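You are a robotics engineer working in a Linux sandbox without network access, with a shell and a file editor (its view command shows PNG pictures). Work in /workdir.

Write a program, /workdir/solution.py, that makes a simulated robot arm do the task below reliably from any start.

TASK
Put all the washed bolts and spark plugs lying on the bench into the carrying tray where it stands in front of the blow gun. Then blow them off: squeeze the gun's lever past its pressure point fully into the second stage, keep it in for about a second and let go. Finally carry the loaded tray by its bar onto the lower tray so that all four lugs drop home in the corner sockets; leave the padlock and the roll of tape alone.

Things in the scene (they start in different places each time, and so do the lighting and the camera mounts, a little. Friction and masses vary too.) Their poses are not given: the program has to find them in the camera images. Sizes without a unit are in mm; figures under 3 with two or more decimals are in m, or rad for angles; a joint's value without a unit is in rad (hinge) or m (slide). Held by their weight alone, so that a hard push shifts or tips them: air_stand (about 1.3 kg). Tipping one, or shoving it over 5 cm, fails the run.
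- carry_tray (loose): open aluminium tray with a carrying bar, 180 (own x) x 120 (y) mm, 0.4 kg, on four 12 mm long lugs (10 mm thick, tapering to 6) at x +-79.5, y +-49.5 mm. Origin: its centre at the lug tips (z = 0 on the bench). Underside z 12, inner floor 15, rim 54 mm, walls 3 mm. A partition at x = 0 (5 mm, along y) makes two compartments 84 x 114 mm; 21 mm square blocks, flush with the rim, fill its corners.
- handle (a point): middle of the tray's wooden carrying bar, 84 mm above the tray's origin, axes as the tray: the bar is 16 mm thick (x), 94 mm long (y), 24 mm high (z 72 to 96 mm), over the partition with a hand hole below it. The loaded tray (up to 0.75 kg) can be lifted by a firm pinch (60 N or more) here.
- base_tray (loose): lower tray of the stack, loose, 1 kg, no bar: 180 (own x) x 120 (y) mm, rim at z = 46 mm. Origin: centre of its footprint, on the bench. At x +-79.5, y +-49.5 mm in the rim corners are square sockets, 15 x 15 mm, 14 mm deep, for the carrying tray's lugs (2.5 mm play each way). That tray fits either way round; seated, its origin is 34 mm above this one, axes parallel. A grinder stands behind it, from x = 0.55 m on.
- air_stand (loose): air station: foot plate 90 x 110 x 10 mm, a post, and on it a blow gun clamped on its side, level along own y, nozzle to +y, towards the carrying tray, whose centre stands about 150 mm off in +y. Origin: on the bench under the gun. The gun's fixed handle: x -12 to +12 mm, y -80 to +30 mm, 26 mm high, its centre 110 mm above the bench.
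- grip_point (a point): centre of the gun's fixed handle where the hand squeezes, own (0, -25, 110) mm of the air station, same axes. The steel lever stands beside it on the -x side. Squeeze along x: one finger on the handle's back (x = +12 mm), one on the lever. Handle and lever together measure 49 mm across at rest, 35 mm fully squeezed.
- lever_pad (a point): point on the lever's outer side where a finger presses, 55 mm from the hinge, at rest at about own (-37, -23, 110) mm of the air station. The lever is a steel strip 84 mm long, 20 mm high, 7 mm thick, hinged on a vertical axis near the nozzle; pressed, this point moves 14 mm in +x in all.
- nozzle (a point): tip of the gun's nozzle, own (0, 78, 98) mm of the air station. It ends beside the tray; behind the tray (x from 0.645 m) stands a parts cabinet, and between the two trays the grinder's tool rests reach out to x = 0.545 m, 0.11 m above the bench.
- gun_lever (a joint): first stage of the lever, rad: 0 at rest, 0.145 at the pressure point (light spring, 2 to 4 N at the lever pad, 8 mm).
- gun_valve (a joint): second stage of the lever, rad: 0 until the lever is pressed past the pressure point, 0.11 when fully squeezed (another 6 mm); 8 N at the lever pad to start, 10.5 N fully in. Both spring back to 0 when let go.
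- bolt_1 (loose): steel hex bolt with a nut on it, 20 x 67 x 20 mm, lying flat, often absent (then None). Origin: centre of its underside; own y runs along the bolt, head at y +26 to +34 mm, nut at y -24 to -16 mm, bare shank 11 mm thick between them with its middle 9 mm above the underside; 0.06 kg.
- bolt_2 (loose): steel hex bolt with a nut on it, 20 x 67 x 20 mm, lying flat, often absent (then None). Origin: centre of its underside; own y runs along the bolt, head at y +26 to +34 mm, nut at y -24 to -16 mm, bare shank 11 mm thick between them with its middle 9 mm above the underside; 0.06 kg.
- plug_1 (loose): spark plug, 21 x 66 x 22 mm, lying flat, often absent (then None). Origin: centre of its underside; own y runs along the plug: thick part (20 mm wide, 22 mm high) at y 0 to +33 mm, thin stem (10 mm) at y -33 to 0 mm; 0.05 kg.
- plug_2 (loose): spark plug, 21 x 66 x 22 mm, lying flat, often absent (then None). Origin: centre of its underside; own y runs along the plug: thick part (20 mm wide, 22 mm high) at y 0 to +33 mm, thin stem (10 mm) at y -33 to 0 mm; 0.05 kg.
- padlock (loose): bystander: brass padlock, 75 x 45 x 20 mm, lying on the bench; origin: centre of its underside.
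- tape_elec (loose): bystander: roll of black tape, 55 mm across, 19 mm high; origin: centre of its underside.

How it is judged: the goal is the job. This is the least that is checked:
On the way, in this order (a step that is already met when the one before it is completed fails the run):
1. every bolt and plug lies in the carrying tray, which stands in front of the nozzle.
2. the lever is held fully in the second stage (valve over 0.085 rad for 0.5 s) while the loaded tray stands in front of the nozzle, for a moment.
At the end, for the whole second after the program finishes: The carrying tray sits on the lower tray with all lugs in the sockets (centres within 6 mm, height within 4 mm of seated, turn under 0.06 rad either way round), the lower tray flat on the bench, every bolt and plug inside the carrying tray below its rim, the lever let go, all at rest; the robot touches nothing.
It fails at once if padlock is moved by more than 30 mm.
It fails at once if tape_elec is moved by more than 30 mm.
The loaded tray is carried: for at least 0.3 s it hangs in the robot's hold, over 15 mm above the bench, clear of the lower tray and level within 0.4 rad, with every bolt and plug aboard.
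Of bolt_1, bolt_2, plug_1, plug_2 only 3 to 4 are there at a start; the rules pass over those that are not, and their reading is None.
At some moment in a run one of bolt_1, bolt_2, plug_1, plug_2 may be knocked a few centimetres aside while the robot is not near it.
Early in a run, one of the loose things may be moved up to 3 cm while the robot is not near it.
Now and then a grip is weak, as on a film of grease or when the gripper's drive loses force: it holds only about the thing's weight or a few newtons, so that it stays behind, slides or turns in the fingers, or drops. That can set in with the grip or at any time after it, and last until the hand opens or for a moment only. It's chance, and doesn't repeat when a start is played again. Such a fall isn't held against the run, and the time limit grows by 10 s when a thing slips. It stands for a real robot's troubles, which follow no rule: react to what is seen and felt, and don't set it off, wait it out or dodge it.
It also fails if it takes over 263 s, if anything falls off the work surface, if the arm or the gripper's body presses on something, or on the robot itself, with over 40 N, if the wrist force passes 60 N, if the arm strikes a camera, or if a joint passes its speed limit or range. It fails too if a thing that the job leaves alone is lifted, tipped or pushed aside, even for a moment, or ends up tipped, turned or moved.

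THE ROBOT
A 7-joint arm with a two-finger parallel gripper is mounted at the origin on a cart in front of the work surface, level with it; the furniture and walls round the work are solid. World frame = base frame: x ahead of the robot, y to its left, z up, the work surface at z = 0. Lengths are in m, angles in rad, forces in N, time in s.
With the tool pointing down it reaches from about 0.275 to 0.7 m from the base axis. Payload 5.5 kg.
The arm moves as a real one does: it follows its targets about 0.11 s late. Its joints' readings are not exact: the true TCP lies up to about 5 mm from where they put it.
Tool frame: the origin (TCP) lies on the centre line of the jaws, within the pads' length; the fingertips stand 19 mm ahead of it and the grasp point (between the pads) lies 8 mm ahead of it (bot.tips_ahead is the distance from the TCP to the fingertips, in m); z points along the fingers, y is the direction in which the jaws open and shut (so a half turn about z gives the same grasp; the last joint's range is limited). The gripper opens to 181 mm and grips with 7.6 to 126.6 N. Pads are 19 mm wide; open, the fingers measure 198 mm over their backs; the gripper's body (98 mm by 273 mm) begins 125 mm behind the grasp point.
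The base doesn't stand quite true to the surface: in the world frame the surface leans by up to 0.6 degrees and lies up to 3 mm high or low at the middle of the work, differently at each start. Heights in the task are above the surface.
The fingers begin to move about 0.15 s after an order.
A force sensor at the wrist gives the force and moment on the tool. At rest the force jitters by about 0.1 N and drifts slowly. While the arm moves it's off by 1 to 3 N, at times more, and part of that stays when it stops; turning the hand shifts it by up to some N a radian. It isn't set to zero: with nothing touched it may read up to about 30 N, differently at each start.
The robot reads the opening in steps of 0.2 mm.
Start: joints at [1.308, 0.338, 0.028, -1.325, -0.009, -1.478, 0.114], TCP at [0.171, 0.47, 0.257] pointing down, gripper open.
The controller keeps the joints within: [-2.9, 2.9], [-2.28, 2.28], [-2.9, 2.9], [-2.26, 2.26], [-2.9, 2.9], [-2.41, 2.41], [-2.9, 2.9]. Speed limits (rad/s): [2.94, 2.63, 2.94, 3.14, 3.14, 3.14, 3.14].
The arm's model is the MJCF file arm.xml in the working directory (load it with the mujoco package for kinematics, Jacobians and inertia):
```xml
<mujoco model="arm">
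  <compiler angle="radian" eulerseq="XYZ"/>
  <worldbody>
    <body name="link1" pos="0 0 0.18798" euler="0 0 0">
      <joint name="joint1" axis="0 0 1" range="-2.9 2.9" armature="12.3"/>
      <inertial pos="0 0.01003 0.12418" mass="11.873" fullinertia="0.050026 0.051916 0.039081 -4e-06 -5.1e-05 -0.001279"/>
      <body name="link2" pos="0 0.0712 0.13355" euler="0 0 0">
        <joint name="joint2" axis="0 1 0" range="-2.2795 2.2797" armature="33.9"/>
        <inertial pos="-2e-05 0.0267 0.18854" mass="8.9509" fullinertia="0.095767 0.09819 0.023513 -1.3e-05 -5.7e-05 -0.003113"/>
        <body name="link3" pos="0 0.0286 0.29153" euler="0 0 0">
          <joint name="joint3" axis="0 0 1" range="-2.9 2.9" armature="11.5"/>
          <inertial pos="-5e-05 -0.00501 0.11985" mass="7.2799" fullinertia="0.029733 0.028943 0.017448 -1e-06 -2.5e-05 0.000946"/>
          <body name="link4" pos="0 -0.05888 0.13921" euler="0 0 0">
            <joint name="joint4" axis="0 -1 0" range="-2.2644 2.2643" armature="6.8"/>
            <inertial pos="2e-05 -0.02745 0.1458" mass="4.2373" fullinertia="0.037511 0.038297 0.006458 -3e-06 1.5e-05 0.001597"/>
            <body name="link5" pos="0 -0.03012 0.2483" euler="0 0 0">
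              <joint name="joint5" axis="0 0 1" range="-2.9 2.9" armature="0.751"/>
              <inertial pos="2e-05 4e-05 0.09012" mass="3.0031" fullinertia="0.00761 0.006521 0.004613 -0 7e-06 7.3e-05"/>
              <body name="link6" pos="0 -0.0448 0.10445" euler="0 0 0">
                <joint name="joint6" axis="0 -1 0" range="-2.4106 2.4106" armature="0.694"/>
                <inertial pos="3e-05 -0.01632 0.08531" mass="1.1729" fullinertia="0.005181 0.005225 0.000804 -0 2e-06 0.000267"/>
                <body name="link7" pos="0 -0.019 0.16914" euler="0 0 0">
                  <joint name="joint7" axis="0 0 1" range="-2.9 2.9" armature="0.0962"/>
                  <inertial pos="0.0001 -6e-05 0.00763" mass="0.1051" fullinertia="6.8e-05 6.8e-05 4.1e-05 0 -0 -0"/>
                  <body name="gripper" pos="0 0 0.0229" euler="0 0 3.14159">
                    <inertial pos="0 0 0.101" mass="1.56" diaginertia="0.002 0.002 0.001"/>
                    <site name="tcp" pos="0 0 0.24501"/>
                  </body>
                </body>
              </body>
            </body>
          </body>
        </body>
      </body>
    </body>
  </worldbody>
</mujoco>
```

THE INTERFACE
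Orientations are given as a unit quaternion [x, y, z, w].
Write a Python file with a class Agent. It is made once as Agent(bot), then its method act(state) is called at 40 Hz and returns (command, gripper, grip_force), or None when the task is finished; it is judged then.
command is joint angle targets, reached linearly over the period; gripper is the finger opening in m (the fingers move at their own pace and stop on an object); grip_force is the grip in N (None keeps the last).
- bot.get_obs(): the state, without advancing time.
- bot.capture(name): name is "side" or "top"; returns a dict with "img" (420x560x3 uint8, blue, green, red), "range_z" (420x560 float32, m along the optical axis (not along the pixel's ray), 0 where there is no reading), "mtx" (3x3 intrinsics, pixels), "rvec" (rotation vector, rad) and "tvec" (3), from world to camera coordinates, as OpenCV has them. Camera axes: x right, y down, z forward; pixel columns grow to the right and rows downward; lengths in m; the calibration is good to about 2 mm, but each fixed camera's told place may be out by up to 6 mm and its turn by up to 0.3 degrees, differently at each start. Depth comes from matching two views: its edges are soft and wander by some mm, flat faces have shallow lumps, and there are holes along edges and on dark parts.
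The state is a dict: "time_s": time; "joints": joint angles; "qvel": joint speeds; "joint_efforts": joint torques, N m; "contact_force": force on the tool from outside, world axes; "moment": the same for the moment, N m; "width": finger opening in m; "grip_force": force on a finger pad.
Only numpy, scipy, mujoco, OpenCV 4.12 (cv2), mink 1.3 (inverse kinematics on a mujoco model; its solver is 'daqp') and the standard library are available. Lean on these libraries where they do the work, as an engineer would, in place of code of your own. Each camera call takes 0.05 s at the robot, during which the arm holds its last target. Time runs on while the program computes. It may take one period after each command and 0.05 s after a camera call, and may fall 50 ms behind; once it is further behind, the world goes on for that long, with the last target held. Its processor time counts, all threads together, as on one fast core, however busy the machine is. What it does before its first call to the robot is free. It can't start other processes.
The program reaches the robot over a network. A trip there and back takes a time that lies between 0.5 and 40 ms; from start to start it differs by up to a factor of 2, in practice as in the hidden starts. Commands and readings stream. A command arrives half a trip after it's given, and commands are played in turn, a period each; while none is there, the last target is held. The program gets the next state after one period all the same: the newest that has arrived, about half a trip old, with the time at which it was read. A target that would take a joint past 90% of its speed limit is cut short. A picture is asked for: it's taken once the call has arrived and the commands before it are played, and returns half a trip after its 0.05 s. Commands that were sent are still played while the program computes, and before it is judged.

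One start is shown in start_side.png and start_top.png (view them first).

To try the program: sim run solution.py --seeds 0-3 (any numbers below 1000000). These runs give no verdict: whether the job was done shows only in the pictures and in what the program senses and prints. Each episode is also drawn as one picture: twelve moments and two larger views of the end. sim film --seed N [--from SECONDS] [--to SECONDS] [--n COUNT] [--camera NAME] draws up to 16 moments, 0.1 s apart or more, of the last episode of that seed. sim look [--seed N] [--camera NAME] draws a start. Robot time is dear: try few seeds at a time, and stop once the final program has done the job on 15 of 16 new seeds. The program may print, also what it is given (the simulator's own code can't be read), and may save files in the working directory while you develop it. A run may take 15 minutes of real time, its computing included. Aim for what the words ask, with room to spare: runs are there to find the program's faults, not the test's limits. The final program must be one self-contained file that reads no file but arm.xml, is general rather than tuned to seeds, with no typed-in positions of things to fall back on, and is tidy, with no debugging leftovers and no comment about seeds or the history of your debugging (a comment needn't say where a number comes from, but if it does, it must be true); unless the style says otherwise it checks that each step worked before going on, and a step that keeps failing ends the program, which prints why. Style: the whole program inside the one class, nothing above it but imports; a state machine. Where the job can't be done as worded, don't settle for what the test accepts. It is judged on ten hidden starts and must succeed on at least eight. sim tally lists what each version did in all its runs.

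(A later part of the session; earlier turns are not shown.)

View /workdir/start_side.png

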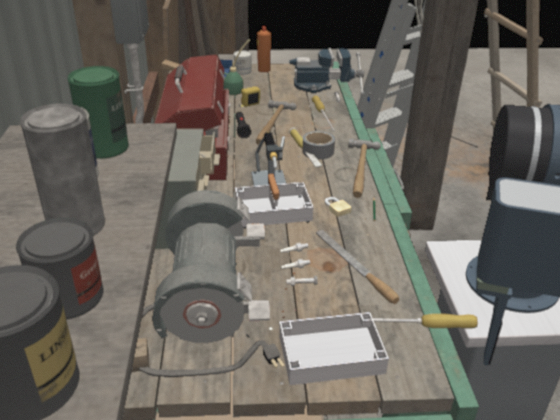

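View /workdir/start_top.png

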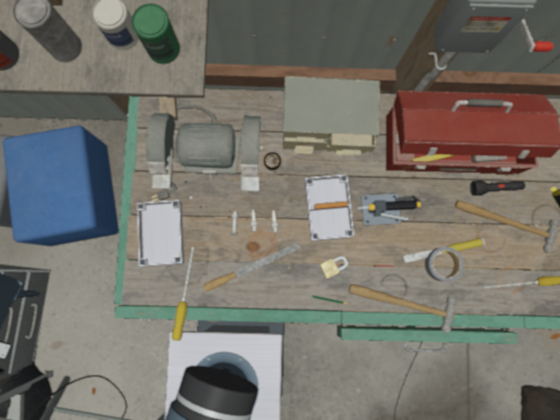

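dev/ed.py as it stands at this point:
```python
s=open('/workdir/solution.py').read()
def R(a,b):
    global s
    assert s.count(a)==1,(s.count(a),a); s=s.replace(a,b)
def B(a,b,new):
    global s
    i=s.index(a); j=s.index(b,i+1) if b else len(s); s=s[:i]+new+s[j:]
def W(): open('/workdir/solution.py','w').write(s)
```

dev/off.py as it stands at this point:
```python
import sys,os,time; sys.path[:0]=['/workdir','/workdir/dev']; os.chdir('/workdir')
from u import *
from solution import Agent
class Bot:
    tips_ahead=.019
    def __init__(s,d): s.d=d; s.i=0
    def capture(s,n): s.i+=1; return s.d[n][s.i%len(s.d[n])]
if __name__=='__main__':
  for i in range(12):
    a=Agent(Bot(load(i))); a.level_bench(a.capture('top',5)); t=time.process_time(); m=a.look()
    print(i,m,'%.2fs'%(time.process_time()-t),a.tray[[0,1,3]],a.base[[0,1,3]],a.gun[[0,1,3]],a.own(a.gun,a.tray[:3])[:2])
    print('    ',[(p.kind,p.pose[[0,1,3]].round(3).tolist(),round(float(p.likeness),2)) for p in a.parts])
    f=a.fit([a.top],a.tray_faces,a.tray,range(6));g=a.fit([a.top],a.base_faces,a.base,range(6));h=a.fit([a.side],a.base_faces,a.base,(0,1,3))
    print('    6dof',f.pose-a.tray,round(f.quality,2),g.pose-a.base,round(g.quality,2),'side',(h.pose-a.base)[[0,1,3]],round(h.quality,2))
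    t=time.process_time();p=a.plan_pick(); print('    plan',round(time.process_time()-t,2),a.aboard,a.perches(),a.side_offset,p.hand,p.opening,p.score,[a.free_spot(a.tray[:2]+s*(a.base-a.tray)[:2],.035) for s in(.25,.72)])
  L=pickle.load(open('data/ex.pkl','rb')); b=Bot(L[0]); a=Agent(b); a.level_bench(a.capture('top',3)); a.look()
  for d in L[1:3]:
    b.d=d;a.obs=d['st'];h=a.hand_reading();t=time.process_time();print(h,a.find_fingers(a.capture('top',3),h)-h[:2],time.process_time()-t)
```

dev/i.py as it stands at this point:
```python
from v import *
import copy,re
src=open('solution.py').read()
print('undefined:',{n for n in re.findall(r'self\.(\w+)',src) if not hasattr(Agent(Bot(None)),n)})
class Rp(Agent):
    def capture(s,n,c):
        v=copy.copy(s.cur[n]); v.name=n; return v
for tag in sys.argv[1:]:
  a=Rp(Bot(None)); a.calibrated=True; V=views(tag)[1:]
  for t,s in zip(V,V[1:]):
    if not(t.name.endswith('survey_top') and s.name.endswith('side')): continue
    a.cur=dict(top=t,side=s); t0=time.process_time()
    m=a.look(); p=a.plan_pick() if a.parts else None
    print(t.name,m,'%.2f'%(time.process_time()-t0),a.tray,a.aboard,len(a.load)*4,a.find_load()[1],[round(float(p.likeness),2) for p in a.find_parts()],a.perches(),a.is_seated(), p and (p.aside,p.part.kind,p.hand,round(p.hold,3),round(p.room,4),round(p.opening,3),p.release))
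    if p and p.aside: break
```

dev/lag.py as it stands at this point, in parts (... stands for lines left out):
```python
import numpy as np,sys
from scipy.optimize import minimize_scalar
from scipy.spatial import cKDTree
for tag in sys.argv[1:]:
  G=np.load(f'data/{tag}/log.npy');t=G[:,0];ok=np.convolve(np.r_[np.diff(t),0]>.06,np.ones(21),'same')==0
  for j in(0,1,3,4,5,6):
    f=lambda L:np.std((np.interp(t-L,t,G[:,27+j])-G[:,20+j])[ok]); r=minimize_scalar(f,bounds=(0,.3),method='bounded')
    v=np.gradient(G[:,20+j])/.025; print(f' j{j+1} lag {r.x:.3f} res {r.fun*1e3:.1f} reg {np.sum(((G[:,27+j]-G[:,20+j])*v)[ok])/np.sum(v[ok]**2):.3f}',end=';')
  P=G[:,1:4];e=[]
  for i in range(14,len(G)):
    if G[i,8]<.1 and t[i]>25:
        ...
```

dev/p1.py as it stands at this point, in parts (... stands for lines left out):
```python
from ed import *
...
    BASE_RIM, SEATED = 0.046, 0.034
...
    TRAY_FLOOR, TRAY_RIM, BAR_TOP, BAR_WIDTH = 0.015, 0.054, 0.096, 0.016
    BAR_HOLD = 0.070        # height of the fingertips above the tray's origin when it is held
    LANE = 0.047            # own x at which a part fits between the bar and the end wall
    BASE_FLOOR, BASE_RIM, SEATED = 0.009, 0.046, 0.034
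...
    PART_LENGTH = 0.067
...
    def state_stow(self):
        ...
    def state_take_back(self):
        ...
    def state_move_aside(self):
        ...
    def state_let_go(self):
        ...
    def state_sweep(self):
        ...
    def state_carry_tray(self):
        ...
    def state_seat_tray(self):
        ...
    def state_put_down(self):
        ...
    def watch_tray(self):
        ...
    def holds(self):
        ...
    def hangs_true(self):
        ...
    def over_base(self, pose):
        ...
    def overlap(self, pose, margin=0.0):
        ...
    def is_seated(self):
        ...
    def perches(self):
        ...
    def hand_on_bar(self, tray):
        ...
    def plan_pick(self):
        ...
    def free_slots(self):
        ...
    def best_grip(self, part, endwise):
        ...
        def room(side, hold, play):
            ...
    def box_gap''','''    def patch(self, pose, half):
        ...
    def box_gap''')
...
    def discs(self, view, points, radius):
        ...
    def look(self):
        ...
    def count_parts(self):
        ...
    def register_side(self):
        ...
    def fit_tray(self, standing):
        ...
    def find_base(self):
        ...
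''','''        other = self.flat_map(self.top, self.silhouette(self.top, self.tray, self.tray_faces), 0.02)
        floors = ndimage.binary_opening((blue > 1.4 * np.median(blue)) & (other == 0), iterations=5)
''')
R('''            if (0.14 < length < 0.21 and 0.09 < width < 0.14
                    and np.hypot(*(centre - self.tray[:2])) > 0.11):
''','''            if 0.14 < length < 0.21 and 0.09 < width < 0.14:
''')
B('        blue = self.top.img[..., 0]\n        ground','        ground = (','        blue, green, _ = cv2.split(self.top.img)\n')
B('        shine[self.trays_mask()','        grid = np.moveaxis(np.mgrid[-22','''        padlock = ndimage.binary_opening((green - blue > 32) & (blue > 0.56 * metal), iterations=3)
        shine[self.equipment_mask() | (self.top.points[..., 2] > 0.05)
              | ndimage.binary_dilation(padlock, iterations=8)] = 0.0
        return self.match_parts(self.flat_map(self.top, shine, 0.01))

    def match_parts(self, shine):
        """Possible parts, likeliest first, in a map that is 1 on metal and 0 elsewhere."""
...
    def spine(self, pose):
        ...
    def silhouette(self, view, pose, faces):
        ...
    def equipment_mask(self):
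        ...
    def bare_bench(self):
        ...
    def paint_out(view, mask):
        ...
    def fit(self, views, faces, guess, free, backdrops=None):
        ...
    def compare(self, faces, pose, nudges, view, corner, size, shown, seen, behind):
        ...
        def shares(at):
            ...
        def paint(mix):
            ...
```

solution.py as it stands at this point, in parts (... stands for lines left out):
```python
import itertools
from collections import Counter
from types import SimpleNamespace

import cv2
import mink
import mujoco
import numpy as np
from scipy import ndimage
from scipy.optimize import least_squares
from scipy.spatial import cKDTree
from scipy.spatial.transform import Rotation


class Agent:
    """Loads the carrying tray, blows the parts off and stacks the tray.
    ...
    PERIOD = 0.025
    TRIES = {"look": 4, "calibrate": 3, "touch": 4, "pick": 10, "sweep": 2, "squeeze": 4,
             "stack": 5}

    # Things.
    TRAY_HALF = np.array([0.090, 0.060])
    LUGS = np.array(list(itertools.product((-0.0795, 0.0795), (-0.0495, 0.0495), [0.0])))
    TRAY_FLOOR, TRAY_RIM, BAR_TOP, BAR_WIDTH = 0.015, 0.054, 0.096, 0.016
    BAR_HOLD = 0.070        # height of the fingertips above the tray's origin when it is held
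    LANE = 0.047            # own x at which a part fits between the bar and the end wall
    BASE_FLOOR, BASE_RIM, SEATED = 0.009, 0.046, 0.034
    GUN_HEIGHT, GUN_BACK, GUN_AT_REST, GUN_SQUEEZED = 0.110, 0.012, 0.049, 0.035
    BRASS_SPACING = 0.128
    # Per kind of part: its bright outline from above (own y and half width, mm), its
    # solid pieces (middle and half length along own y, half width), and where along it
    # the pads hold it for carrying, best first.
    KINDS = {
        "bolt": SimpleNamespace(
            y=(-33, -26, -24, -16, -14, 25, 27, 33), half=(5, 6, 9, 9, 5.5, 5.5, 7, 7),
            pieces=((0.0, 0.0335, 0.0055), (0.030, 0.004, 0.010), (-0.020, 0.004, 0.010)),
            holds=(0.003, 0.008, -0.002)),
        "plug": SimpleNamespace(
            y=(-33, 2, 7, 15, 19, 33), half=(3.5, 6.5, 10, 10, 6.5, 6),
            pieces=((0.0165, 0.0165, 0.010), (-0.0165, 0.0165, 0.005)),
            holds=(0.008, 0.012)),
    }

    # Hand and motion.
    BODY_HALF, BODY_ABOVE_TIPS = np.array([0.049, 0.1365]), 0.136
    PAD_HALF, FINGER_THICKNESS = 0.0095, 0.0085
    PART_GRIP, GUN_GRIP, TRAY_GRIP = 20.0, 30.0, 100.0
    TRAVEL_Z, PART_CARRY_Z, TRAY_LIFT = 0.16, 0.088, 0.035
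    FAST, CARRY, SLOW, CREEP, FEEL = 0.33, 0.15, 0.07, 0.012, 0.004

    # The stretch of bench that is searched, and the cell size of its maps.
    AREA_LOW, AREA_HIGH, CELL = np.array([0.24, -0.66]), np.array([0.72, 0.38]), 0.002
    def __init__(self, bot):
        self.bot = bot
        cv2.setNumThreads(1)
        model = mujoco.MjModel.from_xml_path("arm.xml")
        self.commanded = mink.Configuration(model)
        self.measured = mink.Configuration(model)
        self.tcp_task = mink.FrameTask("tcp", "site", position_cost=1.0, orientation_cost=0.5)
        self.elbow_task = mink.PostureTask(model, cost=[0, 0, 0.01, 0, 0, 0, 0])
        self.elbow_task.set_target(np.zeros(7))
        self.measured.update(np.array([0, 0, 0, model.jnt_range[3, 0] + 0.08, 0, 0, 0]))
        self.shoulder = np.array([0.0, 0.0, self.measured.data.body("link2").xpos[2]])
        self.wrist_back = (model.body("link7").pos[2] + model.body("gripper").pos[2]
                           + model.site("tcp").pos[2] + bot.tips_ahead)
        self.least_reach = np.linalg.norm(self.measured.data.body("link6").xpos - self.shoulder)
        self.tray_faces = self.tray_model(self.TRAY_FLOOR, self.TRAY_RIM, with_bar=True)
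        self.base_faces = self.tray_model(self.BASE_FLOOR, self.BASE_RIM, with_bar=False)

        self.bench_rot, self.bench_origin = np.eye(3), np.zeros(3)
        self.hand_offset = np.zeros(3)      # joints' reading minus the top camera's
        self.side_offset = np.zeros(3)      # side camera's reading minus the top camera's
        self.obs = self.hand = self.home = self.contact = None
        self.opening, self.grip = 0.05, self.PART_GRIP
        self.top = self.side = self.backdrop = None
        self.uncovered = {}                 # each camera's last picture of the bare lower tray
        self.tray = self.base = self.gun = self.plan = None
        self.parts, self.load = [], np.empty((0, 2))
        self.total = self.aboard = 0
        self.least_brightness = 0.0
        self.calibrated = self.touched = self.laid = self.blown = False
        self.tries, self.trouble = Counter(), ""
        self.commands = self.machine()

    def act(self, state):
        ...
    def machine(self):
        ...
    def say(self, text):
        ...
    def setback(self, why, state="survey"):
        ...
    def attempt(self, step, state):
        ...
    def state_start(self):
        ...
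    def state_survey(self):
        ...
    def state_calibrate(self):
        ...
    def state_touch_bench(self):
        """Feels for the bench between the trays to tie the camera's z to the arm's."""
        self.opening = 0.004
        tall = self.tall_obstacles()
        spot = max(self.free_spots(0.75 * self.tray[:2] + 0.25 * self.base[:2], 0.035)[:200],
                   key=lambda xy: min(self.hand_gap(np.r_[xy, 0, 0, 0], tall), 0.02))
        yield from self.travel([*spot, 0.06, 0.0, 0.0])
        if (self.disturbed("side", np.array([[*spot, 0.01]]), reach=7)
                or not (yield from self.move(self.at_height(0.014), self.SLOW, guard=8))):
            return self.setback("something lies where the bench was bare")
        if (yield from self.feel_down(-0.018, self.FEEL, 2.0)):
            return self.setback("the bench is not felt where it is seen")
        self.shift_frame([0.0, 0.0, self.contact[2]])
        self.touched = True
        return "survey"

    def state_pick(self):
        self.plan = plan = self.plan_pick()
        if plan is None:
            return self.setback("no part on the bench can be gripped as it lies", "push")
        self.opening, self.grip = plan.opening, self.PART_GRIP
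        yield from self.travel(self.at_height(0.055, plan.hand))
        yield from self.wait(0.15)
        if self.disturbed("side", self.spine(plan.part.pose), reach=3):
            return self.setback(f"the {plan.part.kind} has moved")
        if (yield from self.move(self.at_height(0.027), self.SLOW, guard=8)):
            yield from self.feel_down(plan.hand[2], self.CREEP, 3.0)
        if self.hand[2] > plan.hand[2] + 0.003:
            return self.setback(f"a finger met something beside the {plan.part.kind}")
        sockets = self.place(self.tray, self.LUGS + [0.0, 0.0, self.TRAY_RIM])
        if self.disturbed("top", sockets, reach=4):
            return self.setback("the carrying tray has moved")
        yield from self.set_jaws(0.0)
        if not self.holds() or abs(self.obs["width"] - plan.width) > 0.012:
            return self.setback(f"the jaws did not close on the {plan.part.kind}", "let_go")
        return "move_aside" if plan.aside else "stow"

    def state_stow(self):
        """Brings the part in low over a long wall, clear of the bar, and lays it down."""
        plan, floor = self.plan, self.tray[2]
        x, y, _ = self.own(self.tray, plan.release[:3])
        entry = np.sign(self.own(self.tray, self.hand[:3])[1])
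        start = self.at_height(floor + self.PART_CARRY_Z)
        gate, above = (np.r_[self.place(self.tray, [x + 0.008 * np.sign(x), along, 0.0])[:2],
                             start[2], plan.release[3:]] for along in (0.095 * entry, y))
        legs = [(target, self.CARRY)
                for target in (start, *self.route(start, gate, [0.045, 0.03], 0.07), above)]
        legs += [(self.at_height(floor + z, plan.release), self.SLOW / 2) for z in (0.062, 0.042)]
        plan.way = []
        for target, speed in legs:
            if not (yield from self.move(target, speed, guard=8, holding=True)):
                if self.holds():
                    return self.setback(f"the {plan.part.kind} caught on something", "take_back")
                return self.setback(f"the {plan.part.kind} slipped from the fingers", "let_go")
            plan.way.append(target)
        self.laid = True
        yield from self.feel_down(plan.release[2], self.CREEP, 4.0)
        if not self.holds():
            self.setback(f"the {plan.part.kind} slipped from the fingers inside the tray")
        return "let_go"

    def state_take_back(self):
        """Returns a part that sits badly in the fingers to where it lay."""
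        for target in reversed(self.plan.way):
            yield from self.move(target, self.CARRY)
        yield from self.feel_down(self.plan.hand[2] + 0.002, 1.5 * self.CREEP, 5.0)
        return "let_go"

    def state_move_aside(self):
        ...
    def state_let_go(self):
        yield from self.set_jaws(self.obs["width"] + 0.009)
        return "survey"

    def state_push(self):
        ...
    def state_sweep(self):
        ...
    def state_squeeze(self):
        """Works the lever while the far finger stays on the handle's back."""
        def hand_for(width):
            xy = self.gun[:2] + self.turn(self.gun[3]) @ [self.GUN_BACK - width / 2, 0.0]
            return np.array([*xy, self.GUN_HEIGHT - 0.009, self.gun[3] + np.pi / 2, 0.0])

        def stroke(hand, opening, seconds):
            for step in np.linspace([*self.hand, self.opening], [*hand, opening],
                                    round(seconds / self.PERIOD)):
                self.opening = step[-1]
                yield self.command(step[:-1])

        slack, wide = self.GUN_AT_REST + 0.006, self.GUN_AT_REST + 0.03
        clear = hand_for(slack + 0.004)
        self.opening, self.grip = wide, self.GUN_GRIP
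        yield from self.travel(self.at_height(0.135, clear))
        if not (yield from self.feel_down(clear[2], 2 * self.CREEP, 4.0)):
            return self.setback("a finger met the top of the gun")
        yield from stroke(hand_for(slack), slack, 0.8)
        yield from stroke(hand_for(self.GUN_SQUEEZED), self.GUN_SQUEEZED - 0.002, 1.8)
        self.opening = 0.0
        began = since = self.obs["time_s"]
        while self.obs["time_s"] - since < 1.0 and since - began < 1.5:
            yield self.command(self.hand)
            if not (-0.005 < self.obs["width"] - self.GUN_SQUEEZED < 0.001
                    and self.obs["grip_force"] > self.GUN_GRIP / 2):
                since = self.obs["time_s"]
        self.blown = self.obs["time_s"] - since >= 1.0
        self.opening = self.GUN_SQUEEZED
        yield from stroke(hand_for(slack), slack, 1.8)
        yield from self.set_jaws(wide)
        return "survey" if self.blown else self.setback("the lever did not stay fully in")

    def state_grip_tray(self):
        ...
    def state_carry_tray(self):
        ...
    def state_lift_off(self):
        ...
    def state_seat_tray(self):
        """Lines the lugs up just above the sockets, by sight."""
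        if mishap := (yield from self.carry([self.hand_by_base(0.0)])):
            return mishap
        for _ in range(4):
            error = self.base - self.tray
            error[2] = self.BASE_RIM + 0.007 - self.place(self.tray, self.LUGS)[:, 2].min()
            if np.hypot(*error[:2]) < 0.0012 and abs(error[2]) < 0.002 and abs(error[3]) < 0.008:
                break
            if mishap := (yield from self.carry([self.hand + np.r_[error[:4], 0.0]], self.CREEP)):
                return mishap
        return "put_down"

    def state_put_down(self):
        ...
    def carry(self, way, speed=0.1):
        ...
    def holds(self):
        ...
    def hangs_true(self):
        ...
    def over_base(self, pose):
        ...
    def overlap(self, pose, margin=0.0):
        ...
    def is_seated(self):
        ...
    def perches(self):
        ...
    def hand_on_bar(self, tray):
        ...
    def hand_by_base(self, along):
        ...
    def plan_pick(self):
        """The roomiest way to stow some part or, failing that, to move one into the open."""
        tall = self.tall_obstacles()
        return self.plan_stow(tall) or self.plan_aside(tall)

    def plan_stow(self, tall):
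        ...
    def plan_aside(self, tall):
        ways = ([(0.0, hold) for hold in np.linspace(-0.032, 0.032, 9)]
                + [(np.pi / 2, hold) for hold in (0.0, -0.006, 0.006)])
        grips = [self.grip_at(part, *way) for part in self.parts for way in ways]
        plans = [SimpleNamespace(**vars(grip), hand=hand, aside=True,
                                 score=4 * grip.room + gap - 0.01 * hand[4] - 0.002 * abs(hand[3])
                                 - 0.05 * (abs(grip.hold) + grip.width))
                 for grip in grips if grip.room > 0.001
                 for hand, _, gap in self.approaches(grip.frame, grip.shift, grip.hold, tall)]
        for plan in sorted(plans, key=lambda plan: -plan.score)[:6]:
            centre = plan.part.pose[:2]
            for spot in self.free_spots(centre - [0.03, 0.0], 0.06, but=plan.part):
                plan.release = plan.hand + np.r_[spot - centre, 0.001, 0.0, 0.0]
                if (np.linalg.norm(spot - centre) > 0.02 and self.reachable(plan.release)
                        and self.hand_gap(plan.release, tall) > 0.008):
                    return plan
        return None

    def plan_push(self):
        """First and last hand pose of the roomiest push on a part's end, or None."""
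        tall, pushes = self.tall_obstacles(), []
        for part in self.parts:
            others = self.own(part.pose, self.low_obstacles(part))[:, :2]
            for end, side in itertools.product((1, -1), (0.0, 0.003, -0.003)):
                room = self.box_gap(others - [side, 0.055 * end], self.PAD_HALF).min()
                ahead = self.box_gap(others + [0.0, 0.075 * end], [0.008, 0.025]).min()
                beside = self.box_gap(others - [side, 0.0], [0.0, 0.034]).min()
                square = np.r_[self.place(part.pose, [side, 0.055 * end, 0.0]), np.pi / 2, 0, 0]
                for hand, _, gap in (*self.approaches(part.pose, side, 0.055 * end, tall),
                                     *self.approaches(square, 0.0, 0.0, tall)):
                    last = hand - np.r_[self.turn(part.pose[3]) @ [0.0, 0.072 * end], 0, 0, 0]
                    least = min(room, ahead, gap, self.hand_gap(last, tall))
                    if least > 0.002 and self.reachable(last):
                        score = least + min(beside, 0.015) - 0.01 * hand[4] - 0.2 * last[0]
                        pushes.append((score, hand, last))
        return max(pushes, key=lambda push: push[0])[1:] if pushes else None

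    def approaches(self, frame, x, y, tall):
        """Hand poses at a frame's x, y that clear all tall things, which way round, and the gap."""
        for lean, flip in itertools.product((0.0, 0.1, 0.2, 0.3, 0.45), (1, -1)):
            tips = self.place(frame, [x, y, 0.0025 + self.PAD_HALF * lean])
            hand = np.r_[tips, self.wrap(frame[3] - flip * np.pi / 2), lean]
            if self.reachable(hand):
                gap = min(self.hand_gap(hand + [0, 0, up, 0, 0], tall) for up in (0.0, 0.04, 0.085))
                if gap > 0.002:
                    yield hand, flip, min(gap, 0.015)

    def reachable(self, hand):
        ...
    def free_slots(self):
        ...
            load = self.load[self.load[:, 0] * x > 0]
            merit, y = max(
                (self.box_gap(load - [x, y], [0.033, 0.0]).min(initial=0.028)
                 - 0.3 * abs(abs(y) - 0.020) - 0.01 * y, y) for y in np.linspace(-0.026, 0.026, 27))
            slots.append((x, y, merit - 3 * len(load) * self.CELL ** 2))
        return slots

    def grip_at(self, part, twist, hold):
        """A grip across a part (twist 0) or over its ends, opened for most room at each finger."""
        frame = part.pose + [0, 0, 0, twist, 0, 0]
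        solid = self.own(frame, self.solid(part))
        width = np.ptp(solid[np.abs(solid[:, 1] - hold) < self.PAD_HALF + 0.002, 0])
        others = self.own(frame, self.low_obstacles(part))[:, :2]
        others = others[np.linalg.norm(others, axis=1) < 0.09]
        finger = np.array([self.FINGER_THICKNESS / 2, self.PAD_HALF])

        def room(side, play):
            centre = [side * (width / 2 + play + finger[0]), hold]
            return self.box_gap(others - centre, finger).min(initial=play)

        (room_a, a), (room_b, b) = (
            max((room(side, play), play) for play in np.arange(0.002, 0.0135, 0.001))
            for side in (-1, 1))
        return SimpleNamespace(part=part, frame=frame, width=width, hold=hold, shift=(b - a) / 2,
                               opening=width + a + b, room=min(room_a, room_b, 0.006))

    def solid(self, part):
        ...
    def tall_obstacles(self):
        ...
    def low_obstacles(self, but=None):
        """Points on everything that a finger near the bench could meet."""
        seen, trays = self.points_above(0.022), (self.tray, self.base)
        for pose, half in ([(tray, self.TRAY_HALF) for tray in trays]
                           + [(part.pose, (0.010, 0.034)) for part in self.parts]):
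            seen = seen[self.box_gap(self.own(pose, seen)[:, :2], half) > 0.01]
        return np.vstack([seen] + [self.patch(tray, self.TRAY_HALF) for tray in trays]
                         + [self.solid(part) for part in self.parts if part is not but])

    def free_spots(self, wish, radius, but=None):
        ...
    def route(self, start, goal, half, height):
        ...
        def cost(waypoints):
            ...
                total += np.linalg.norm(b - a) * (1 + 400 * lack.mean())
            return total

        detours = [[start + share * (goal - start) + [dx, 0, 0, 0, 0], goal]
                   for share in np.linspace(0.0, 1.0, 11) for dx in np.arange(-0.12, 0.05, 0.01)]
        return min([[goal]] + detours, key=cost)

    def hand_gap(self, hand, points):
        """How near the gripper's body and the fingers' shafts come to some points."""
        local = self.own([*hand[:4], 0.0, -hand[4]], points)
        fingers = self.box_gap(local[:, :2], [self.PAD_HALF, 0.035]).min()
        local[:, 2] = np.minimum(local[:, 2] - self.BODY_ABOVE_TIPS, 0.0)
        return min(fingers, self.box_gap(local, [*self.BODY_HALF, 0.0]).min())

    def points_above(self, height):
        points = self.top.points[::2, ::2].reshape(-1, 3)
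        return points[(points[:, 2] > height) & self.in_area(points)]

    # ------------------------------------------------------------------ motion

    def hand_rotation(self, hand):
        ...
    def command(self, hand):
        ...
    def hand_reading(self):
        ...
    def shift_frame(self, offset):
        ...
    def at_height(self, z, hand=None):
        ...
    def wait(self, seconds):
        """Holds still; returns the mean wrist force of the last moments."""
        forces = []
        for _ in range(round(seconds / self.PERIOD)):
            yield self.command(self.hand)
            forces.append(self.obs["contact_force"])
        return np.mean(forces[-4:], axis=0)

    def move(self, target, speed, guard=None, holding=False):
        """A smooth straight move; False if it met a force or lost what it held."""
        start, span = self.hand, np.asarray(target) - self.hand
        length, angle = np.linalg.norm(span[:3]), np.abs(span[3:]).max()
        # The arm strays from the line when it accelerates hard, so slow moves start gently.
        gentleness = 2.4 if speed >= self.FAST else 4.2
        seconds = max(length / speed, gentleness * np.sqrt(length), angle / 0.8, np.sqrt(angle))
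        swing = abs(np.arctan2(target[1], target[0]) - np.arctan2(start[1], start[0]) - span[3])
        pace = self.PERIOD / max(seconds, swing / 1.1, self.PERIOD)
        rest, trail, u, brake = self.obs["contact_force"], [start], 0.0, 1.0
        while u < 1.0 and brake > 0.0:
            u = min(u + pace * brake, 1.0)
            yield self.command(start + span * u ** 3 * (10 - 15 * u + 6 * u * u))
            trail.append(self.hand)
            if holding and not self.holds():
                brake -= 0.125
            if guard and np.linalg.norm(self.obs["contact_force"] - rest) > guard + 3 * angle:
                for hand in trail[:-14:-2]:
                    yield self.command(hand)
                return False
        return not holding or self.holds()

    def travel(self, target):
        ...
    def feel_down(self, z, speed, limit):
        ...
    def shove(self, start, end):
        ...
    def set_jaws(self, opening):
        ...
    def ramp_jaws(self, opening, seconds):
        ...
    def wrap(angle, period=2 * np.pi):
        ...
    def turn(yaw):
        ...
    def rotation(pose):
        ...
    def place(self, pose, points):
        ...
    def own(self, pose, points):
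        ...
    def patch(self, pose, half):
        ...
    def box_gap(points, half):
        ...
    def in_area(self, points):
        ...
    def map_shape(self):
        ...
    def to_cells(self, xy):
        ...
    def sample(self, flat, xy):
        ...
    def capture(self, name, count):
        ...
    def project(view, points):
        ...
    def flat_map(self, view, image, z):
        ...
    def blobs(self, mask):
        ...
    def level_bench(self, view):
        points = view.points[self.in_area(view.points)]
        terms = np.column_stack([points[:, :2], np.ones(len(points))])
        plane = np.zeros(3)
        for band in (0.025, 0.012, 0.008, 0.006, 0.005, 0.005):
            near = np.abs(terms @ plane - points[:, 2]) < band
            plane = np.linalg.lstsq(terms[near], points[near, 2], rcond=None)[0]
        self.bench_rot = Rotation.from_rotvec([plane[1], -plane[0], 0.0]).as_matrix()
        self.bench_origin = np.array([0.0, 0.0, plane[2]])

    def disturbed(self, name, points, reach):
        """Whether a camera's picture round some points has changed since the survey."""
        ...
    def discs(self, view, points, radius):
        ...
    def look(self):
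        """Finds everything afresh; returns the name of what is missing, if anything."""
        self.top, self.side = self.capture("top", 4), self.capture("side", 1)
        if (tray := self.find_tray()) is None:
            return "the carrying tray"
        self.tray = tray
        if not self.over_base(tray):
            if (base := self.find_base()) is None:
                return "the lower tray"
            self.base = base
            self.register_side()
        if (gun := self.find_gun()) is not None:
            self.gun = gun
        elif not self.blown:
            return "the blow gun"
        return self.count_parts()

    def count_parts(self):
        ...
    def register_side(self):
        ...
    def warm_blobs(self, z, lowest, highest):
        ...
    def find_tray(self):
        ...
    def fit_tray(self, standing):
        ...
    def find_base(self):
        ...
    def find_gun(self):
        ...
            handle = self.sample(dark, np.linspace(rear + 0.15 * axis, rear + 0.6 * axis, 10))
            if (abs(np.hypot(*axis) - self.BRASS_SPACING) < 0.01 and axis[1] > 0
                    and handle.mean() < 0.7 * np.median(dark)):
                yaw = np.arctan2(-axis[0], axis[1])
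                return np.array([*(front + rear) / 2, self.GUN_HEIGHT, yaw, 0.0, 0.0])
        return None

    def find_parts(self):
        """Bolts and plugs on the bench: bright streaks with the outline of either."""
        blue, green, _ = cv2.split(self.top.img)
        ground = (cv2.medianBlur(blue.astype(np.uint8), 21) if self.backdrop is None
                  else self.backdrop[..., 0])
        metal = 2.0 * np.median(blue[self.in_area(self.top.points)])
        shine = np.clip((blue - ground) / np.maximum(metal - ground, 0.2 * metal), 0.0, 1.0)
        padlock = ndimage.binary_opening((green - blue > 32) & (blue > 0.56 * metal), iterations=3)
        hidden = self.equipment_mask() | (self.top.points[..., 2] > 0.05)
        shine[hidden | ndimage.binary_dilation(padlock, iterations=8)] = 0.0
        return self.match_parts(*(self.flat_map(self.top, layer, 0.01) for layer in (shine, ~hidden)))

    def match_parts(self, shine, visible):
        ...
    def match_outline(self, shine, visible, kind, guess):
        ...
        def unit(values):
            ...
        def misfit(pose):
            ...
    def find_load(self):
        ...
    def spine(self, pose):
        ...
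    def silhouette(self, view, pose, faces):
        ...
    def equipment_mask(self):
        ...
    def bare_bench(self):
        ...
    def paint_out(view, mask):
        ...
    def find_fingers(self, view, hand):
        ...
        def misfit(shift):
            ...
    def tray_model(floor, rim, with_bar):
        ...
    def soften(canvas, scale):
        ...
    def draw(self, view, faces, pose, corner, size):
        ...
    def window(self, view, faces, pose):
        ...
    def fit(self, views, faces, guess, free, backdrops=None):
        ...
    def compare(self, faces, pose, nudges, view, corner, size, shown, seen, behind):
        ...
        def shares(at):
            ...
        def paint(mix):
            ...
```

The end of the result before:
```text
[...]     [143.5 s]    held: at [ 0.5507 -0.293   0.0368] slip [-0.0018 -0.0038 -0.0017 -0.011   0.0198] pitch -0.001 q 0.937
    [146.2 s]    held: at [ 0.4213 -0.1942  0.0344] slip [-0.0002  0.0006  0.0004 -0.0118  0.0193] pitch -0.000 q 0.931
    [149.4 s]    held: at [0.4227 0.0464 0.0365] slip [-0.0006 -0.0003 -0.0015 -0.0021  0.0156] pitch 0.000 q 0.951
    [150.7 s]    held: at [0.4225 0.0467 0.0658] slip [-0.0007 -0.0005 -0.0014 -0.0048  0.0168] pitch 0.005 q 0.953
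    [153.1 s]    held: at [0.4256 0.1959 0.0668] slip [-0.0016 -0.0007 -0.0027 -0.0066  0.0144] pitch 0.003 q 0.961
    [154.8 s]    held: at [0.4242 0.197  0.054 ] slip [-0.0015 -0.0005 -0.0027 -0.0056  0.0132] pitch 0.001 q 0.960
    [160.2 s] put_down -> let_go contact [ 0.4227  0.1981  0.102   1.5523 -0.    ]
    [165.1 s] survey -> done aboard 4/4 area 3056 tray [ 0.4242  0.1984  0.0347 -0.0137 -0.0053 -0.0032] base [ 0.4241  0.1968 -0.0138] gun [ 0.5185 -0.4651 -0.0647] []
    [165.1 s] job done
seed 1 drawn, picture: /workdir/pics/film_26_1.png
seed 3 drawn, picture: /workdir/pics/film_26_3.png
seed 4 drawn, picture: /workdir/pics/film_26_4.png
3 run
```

```bash
cd /workdir/dev; cat > p8.py <<'E'
from ed import *
R('''        self.bench_origin = np.array([0.0, 0.0, plane[2]])
''','''        self.bench_origin = np.array([0.0, 0.0, plane[2]])
        # Until the bench has been touched, the arm's own z = 0 is the better guess of it.
        self.hand_offset[2] = -np.mean(terms[near] @ plane)
''')
R("[*spot, 0.06, 0.0, 0.0]","[*spot, 0.07, 0.0, 0.0]")
R("self.at_height(0.014), self.SLOW","self.at_height(0.015), self.SLOW")
R("(0.0, -0.006, 0.006)","(0.0, -0.003, 0.003)")
R("self.points_above(0.022), (self.tray","self.points_above(0.018), (self.tray")
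R("max(seconds, swing / 1.1, self.PERIOD)","max(seconds * (1 + abs(span[4])), swing / 1.1, self.PERIOD)")
R("    LANE = 0.047            # own x at which a part fits between the bar and the end wall\n","    LANE = 0.0445           # own x of a compartment's middle\n")
B("        gate, above = (np.r_","        plan.way = []",'''        gate, above, past_bar, inside = (
            np.r_[self.place(self.tray, [x + outward * np.sign(x), along, z]), plan.release[3:]]
            for outward, along, z in ((0.011, 0.095 * entry, self.PART_CARRY_Z),
                                      (0.011, y, self.PART_CARRY_Z), (0.003, y, 0.062),
                                      (0.0, y, 0.042)))
        legs = [(target, self.CARRY)
                for target in (start, *self.route(start, gate, [0.045, 0.03], 0.07), above)]
        legs += [(past_bar, self.SLOW / 2), (inside, self.SLOW / 2)]
''')
R("        plan, floor = self.plan, self.tray[2]\n","        plan = self.plan\n")
R("self.at_height(floor + self.PART_CARRY_Z)","self.at_height(self.tray[2] + self.PART_CARRY_Z)")
R('self.obs["width"] + 0.009','self.obs["width"] + (0.02 if self.grip == self.TRAY_GRIP else 0.008)')
R('''        yield from self.set_jaws(self.obs["width"] + (0.02 if self.grip == self.TRAY_GRIP else 0.008))''','''        play = 0.02 if self.grip == self.TRAY_GRIP else 0.008
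        yield from self.set_jaws(self.obs["width"] + play)''')
R('''            if mishap := (yield from self.carry([self.hand + np.r_[error[:4], 0.0]], self.CREEP)):
''','''            target = self.hand_reading() + np.r_[error[:4], 0.0]
            if mishap := (yield from self.carry([target], self.CREEP)):
''')
W()
E
python p8.py; cd ..; python - <<'E'
import numpy as np
for tag,gx in(('r45420',.507),('r10129',.5067),('r08619',.5216),('r30159',.5143)):
    G=np.load(f'data/{tag}/log.npy');g=G[(G[:,2]<-.42)&(G[:,3]<.102)];i=np.argmax(g[:,15]>.4)
    print(tag,'w',g[i,14].round(4),'back finger',(g[i,6]+g[i,14]/2-gx).round(4),'Fx',(g[i+1,11]-g[0,11]).round(1),'maxF',np.abs(g[:,11:14]-g[0,11:14]).max(0).round(1),'minw',g[:,14].min().round(4),'t in',(g[:,14]<g[:,14].min()+.0012).sum()/40)
E
cat > dev/inj.py <<'E'

class Agent(Agent):
    """development only: forces drops to exercise the recoveries"""
    armed=None; drop=0
    def act(s,st):
        r=super().act(st)
        if r is None: return r
        if s.armed is None: s.armed=open('/workdir/dev/scen.txt').read().split()
        h=s.hand_reading(); hit=None
        if s.tray is not None and s.holds() and not s.drop:
            o=s.own(s.tray,h[:3]); b=s.own(s.base,h[:3]) if s.base is not None else None
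            C=dict(rim=s.cur=='stow' and o[1]<.088 and h[2]>.08, wall=s.cur=='stow' and o[1]<.0935 and h[2]>.08, mid=s.cur=='stow' and o[1]<.06, way=s.cur=='stow' and o[1]<.2 and h[2]>.08,
                   turn=s.cur=='stow' and h[2]>.06, tray=s.cur=='carry_tray' and h[1]>-.1, edge=s.cur=='seat_tray' and b[1]>-.125, half=s.cur=='seat_tray' and b[1]>-.07,
                   slide=s.cur=='carry_tray' and h[1]>-.12, gun=s.cur=='squeeze' and st['width']<.04)
            for k in s.armed[:1]:
                if C[k]: s.kind=s.armed.pop(0); s.drop=dict(gun=40,slide=8).get(k,14); s.w0=st['width']; s.say('INJECT '+k)
        if s.drop:
            s.drop-=1
            return (r[0],r[1],7.6) if s.kind in('gun','slide') else (r[0],s.w0+.012,r[2])
        return r
E
python dev/mk.py dev/inj.py; echo "rim gun edge" > dev/scen.txt; sim run dev/dbg.py --seeds 6 | cut -c1-260;  echo "wall half" > dev/scen.txt; sim run dev/dbg.py --seeds 7 | cut -c1-260
```

```text
r45420 w 0.0657 back finger 0.0146 Fx 1.9 maxF [ 3.1  4.4 12.1] minw 0.0339 t in 1.225
r10129 w 0.0605 back finger 0.0137 Fx 2.5 maxF [ 3.4  5.4 12. ] minw 0.0337 t in 1.225
r08619 w 0.0613 back finger 0.0142 Fx 2.1 maxF [ 3.9  5.2 12.8] minw 0.0334 t in 1.225
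r30159 w 0.0617 back finger 0.0148 Fx 1.6 maxF [ 3.9  5.5 11.4] minw 0.0337 t in 1.225
seed 6: ran (82.58 s, 2.73 s of it while the program computed)
  peaks (forces smoothed over 0.04 s; joint_speed as a share of its limit): {'wrist_N': 13.79, 'joint_speed': 0.61}
  printed:
    TAG r42307
    [  2.4 s] survey -> calibrate aboard 0/3 area 0 tray [ 0.5458 -0.2848  0.     -0.1625  0.      0.    ] base [ 0.4206  0.1994 -0.1017] gun [ 0.5264 -0.4586 -0.0767] [('plug', [0.48, -0.077, 1.438], 0.98), ('plug', [0.48, 0.05, 1.661], 0.97), ('bolt', [0.462
    [ 15.7 s] touch_bench -> survey [0.0036 0.0023 0.0038]
    [ 20.4 s] survey -> pick aboard 0/3 area 0 tray [ 0.5457 -0.2848  0.     -0.1626  0.      0.    ] base [ 0.4206  0.1994 -0.1017] gun [ 0.5264 -0.4586 -0.0767] [('plug', [0.48, 0.05, 1.651], 0.97), ('bolt', [0.472, -0.089, 1.538], 0.97), ('plug', [0.478, -0
    [ 27.1 s] pick -> stow plug [0.4721 0.049  0.0025 0.0799 0.    ] to [ 0.0365 -0.02    0.019 ] sc 0.049 w 0.0199
    [ 32.3 s] INJECT rim
    [ 33.2 s] the plug slipped from the fingers
    [ 38.2 s] survey -> pick aboard 0/3 area 0 tray [ 0.5457 -0.285   0.     -0.1612  0.      0.    ] base [ 0.4206  0.1994 -0.1012] gun [ 0.5264 -0.4586 -0.0767] [('bolt', [0.472, -0.089, 1.532], 0.97), ('plug', [0.626, -0.16, 0.873], 0.97), ('plug', [0.478, 
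    [ 45.1 s] pick -> stow bolt [ 0.4736 -0.0932  0.0025 -0.0389  0.    ] to [ 0.0465 -0.02    0.019 ] sc 0.047 w 0.0103
    [ 59.9 s] survey -> pick aboard 1/3 area 508 tray [ 0.5457 -0.285   0.     -0.161   0.      0.    ] base [ 0.4206  0.1994 -0.1012] gun [ 0.5264 -0.4586 -0.0767] [('plug', [0.626, -0.16, 0.873], 0.97), ('plug', [0.478, -0.053, 1.751], 0.96)]
    [ 66.7 s] pick -> stow plug [ 0.4697 -0.0548  0.0025  0.18    0.    ] to [-0.0525 -0.02    0.019 ] sc 0.047 w 0.0199
    [ 80.8 s] survey -> pick aboard 2/3 area 888 tray [ 0.5457 -0.285   0.     -0.1609  0.      0.    ] base [ 0.4206  0.1994 -0.1012] gun [ 0.5264 -0.4586 -0.0767] [('plug', [0.626, -0.16, 0.87], 0.97)]
    [ 80.8 s] no part on the bench can be gripped as it lies
    [ 80.8 s] giving up: no part on the bench can be gripped as it lies, and none can be pushed free
seed 6 drawn, picture: /workdir/pics/film_27_6.png
1 run
seed 7: ran (83.24 s, 2.66 s of it while the program computed)
  peaks (forces smoothed over 0.04 s; joint_speed as a share of its limit): {'wrist_N': 13.01, 'joint_speed': 0.56}
  printed:
    TAG r46981
    [  2.3 s] survey -> calibrate aboard 0/3 area 0 tray [ 0.5356 -0.281   0.     -0.0007  0.      0.    ] base [ 0.4232  0.188  -0.0623] gun [ 0.5202 -0.4561 -0.038 ] [('plug', [0.493, -0.073, 1.745], 0.97), ('bolt', [0.47, 0.045, 1.585], 0.97), ('bolt', [0.4
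    [ 16.1 s] touch_bench -> survey [0.0037 0.0017 0.0048]
    [ 20.9 s] survey -> pick aboard 0/3 area 0 tray [ 0.5356 -0.281   0.     -0.0006  0.      0.    ] base [ 0.4232  0.188  -0.0624] gun [ 0.5202 -0.4561 -0.038 ] [('plug', [0.493, -0.073, 1.742], 0.97), ('bolt', [0.47, 0.045, 1.583], 0.97), ('bolt', [0.46, -0
    [ 27.7 s] pick -> stow bolt [0.4674 0.045  0.0025 0.0123 0.    ] to [ 0.0415 -0.02    0.019 ] sc 0.049 w 0.0103
    [ 32.5 s] INJECT wall
    [ 33.3 s] the bolt slipped from the fingers
    [ 38.4 s] survey -> pick aboard 0/3 area 0 tray [ 0.5356 -0.281   0.     -0.0013  0.      0.    ] base [ 0.4231  0.188  -0.062 ] gun [ 0.5201 -0.4561 -0.037 ] [('bolt', [0.58, -0.208, 1.565], 0.98), ('plug', [0.492, -0.073, 1.744], 0.97), ('bolt', [0.411, 
    [ 45.2 s] pick -> stow bolt [ 0.4078 -0.0438  0.0025  0.1302  0.    ] to [ 0.0415 -0.02    0.019 ] sc 0.049 w 0.0103
    [ 60.3 s] survey -> pick aboard 1/3 area 448 tray [ 0.5357 -0.281   0.     -0.001   0.      0.    ] base [ 0.4231  0.188  -0.0619] gun [ 0.5202 -0.4561 -0.038 ] [('bolt', [0.58, -0.208, 1.565], 0.98), ('plug', [0.492, -0.073, 1.746], 0.97)]
    [ 67.2 s] pick -> stow plug [ 0.4846 -0.0745  0.0025  0.1752  0.    ] to [0.0365 0.02   0.019 ] sc 0.047 w 0.0199
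    [ 81.5 s] survey -> pick aboard 2/3 area 888 tray [ 0.5357 -0.281   0.     -0.0012  0.      0.    ] base [ 0.4231  0.188  -0.0619] gun [ 0.5201 -0.4561 -0.037 ] [('bolt', [0.58, -0.208, 1.565], 0.98)]
    [ 81.5 s] no part on the bench can be gripped as it lies
    [ 81.5 s] giving up: no part on the bench can be gripped as it lies, and none can be pushed free
seed 7 drawn, picture: /workdir/pics/film_28_7.png
1 run
```

```bash
cd /workdir/dev; cat > p9.py <<'E'
from ed import *
B("    def move(self","            if holding and not",'''    def move(self, way, speed, guard=None, holding=False):
        """A smooth move to a pose or through several; False if it met a force or lost its load."""
        corners = np.vstack([self.hand, way])
        legs = np.linalg.norm(np.diff(corners[:, :3], axis=0), axis=1) + 1e-6
        length, span = legs.sum(), corners[-1] - corners[0]
        line = make_interp_spline(np.r_[0.0, np.cumsum(legs)], corners, k=1)
        rounding = np.linspace(-1.0, 1.0, 15) * min(0.022, legs[0], legs[-1])
        angle = np.abs(span[3:]).max()
        swing = abs(np.diff(np.arctan2(corners[:, 1], corners[:, 0])).sum() - span[3])
        # The arm strays from the line when it accelerates hard, so slow moves start gently.
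        gentleness = 2.4 if speed >= self.FAST else 4.2
        seconds = max(length / speed, gentleness * np.sqrt(length), angle / 0.8, np.sqrt(angle))
        pace = self.PERIOD / max(seconds * (1 + abs(span[4])), swing / 1.1, self.PERIOD)
        rest, trail, u, brake = self.obs["contact_force"], [self.hand], 0.0, 1.0
        while u < 1.0 and brake > 0.0:
            u = min(u + pace * brake, 1.0)
            covered = length * u ** 3 * (10 - 15 * u + 6 * u * u)
            yield self.command(line(covered + rounding).mean(axis=0))
            trail.append(self.hand)
''')
R("from scipy.optimize","from scipy.interpolate import make_interp_spline\nfrom scipy.optimize")
B("        legs = [(target, self.CARRY)","        self.laid = True",'''        across = [*self.route(start, gate, [0.045, 0.03], 0.07), above]
        plan.way_back = [start]
        for way, speed in (([start], self.CARRY), (across, self.CARRY * 0.8),
                           ([past_bar, inside], self.SLOW / 2)):
            if not (yield from self.move(way, speed, guard=8, holding=True)):
                if not self.holds():
                    return self.setback(f"the {plan.part.kind} slipped from the fingers", "let_go")
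                if self.own(self.tray, self.hand[:3])[1] * entry < 0.095:
                    plan.way_back = [*across[-2::-1], start]
                return self.setback(f"the {plan.part.kind} caught on something", "take_back")
''')
R('''        for target in reversed(self.plan.way):
            yield from self.move(target, self.CARRY)
''','''        yield from self.move(self.at_height(self.plan.way_back[0][2] + 0.015), self.SLOW)
        yield from self.move(self.plan.way_back, self.CARRY * 0.8)
''')
R("[self.GUN_BACK - width / 2, 0.0]","[self.GUN_BACK + 0.002 - width / 2, 0]")
R("clear = hand_for(slack + 0.004)","clear = hand_for(slack + 0.002)")
R("itertools.product((0.0, 0.1, 0.2, 0.3, 0.45), (1, -1))","itertools.product(self.LEANS, (1, -1))")
R("    PAD_HALF, FINGER","    LEANS = (0.0, 0.1, 0.2, 0.3, 0.45, 0.6, 0.75)\n    PAD_HALF, FINGER")
B("    def hand_gap","    def points_above",'''    def hand_gap(self, hand, points):
        """How near the hand comes to some points."""
        local = self.own([*hand[:4], 0.0, -hand[4]], points)
        return min(np.hypot(self.box_gap(local[:, :2] - [x, 0.0], half),
                            np.maximum(bottom - local[:, 2], 0.0)).min()
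                   for x, half, bottom in self.HAND_BLOCKS)

''')
B("    # Hand and motion.","    LEANS",'''    # The hand as upright blocks (own x, half size, height of the underside above the
    # fingertips): the fingers' shafts, the body, and the small box on the body's side.
    HAND_BLOCKS = ((0.0, (0.0095, 0.035), 0.0), (0.0, (0.049, 0.1365), 0.136),
                   (-0.072, (0.025, 0.022), 0.16))
''')
# aside: also slightly twisted grips; turn the part square to the arm when there is room
R('''        ways = ([(0.0, hold) for hold in np.linspace(-0.032, 0.032, 9)]
''','''        ways = ([(0.0, hold) for hold in np.linspace(-0.032, 0.032, 9)]
                + list(itertools.product((-0.35, 0.35), (-0.024, 0.0, 0.024)))
''')
R('''        width = np.ptp(solid[np.abs(solid[:, 1] - hold) < self.PAD_HALF + 0.002, 0])
''','''        between = solid[np.abs(solid[:, 1] - hold) < self.PAD_HALF + 0.002, 0]
        width = np.ptp(between)
        frame[:3] = self.place(frame, [between.min() + width / 2, 0.0, 0.0])
''')
R("SimpleNamespace(part=part, frame=frame, width=width, hold=hold, shift=(b - a) / 2,\n                               opening=width + a + b, room=min(room_a, room_b, 0.006))",
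  "SimpleNamespace(part=part, frame=frame, twist=twist, hold=hold, width=width,\n                               shift=(b - a) / 2, opening=width + a + b,\n                               room=min(room_a, room_b, 0.006))")
R("- 0.05 * (abs(grip.hold) + grip.width))","- 0.05 * abs(grip.hold) - 0.008 * abs(grip.twist))")
R('''(twist 0) or over its ends, opened for most room at each finger."""''','''(twist 0) or at an angle, opened for most room at each finger."""''')
R('''def grip_at(self, part, twist, hold):''','''def grip_at(self, part, twist, hold):''')
R('''        others = self.own(frame, self.low_obstacles(part))[:, :2]
''','''        others = self.own(frame, part.obstacles)[:, :2]
''')
R('''        tall = self.tall_obstacles()
        return self.plan_stow''','''        tall = self.tall_obstacles()
        for part in self.parts:
            part.obstacles = self.low_obstacles(but=part)
        return self.plan_stow''')
B("            others = self.own(part.pose, self.low_obstacles(part))","        return max(pushes",'''            others = self.own(part.pose, part.obstacles)[:, :2]
            for end, side, yaw in itertools.product((1, -1), (0.0, 0.004, -0.004), (-0.4, 0.0, 0.4)):
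                forward = np.r_[self.turn(part.pose[3]) @ [0.0, -end], 0, 0, 0]
                room = min(self.box_gap(others - [side, 0.057 * end], self.PAD_HALF).min(),
                           self.box_gap(others + [0.0, 0.075 * end], [0.004, 0.025]).min())
                beside = self.box_gap(others - [side, 0.0], [0.0, 0.034]).min()
                behind = np.r_[self.place(part.pose, [side, 0.057 * end, 0.0]), yaw + np.pi / 2, 0, 0]
                for hand, _, gap in self.approaches(behind, 0.0, 0.0, tall):
                    last = hand + 0.072 * forward
                    least = min(room, gap, self.hand_gap(last, tall))
                    if least > 0.002 and self.reachable(last):
                        score = (least + min(beside, 0.015) - 0.01 * hand[4] - 0.2 * last[0]
                                 - 0.3 * abs(side) - 0.02 * abs(np.cos(part.pose[3] - yaw)))
                        pushes.append((score, hand, last))
''')
R('''        return np.vstack([seen] + [self.patch(tray, self.TRAY_HALF) for tray in trays]
''','''        return np.vstack([seen, self.bystanders]
                         + [self.patch(tray, self.TRAY_HALF) for tray in trays]
''')
B("        padlock = ndimage.binary_opening","        return self.match_parts",'''        hidden = self.equipment_mask() | (self.top.points[..., 2] > 0.05)
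        shine[hidden | self.padlock_mask()] = 0.0
''')
R("        blue, green, _ = cv2.split(self.top.img)\n        ground","        blue = self.top.img[..., 0]\n        ground")
R("metal = 2.0 * np.median(blue[self.in_area(self.top.points)])","metal = 2.0 * self.bench_blue()")
R('''    def find_parts(self):''','''    def bench_blue(self):
        return np.median(self.top.img[self.in_area(self.top.points), 0])

    def padlock_mask(self):
        """The top picture's pixels on and round the padlock's pale brass body."""
        blue, green, _ = cv2.split(self.top.img)
        brass = (green - blue > 32) & (blue > 1.12 * self.bench_blue())
        return ndimage.binary_dilation(ndimage.binary_opening(brass, iterations=3), iterations=9)

    def find_bystanders(self):
        """Points on the padlock and on black things standing on the bench, like the tape."""
        height = self.top.points[..., 2]
        black = (self.top.img.max(axis=2) < 0.65 * self.bench_blue()) & (height > 0.006)
        return self.top.points[(black | self.padlock_mask()) & (height < 0.03)
                               & ~self.equipment_mask() & self.in_area(self.top.points)]

    def find_parts(self):''')
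R("        return self.count_parts()","        self.bystanders = self.find_bystanders()\n        return self.count_parts()")
R("self.gun = self.plan = None","self.gun = self.bystanders = self.plan = None")
W()
E
python p9.py; cd ..; export OMP_NUM_THREADS=1 OPENBLAS_NUM_THREADS=1; cat > dev/j2.py <<'E'
from off import *
from types import SimpleNamespace as NS
rng=np.random.default_rng(0); L=[]
for i in range(12):
    a=Agent(Bot(load(i))); a.calibrated=True; a.level_bench(a.capture('top',5)); a.look(); B=a.bystanders
    print(i,a.padlock_mask().sum(),(np.hypot(B[:,0]-.65,B[:,1]+.12)<.04).sum(),end=' | ')
    if i not in(6,7): continue
    print()
    for x in (.62,.59,.56,.53,.5):
      for y in(-.15,-.18,-.205):
        o=[]
        for yaw in (1.57,1.0,2.1):
            a.parts=[NS(kind='plug',pose=np.array([x,y,0,yaw+a.tray[3],0,0]))]; t=time.process_time()
            if a.box_gap(a.own(a.tray,a.solid(a.parts[0]))[:,:2],a.TRAY_HALF).min()==0: o.append('-'); continue
            pl=a.plan_pick(); pu=None if pl else a.plan_push()
            o.append(('aside' if pl.aside else 'stow')+str(pl.hand[4]) if pl else 'push%s%+.2f'%(pu[0][4],pu[1][0]-pu[0][0]) if pu else 'NONE')
        print(x,y,o,round(time.process_time()-t,1))
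E
python dev/j2.py; python dev/i.py
```

```text
0 782 34 | 1 774 50 | 2 756 43 | 3 758 53 | 4 780 53 | 5 704 40 | 6 712 32 | 
0.62 -0.15 ['aside0.45', 'NONE', 'stow0.45'] 0.0
0.62 -0.18 ['aside0.45', 'NONE', 'stow0.45'] 0.0
0.62 -0.205 ['aside0.45', 'NONE', 'stow0.45'] 0.0
0.59 -0.15 ['stow0.45', 'aside0.45', 'stow0.3'] 0.0
0.59 -0.18 ['aside0.45', 'push0.3+0.05', 'stow0.2'] 0.0
0.59 -0.205 ['aside0.45', 'NONE', 'aside0.45'] 0.1
0.56 -0.15 ['stow0.45', 'aside0.3', 'stow0.1'] 0.0
0.56 -0.18 ['stow0.45', 'aside0.45', 'stow0.0'] 0.0
0.56 -0.205 ['aside0.6', '-', '-'] 0.0
0.53 -0.15 ['stow0.2', 'aside0.2', 'stow0.0'] 0.0
0.53 -0.18 ['stow0.2', 'aside0.3', 'stow0.0'] 0.0
0.53 -0.205 ['aside0.0', '-', '-'] 0.0
0.5 -0.15 ['stow0.0', 'aside0.0', 'stow0.0'] 0.0
0.5 -0.18 ['stow0.0', 'aside0.1', 'stow0.0'] 0.0
0.5 -0.205 ['aside0.0', '-', '-'] 0.0
7 761 46 | 
0.62 -0.15 ['stow0.6', 'NONE', 'stow0.3'] 0.0
0.62 -0.18 ['stow0.6', 'NONE', 'aside0.45'] 0.2
0.62 -0.205 ['NONE', 'NONE', '-'] 0.0
0.59 -0.15 ['stow0.45', 'aside0.45', 'stow0.2'] 0.0
0.59 -0.18 ['stow0.45', 'aside0.45', 'stow0.3'] 0.0
0.59 -0.205 ['NONE', '-', '-'] 0.0
0.56 -0.15 ['stow0.3', 'aside0.3', 'stow0.0'] 0.0
0.56 -0.18 ['stow0.3', 'aside0.45', 'stow0.1'] 0.0
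0.56 -0.205 ['push0.2+0.07', '-', '-'] 0.0
0.53 -0.15 ['stow0.1', 'stow0.45', 'stow0.0'] 0.0
0.53 -0.18 ['stow0.1', 'stow0.45', 'stow0.0'] 0.0
0.53 -0.205 ['aside0.0', '-', '-'] 0.0
0.5 -0.15 ['stow0.0', 'stow0.3', 'stow0.0'] 0.0
0.5 -0.18 ['stow0.0', 'stow0.3', 'stow0.0'] 0.0
0.5 -0.205 ['aside0.0', '-', '-'] 0.0
8 752 58 | 9 713 53 | 10 745 16 | 11 786 39 | undefined: set()
```

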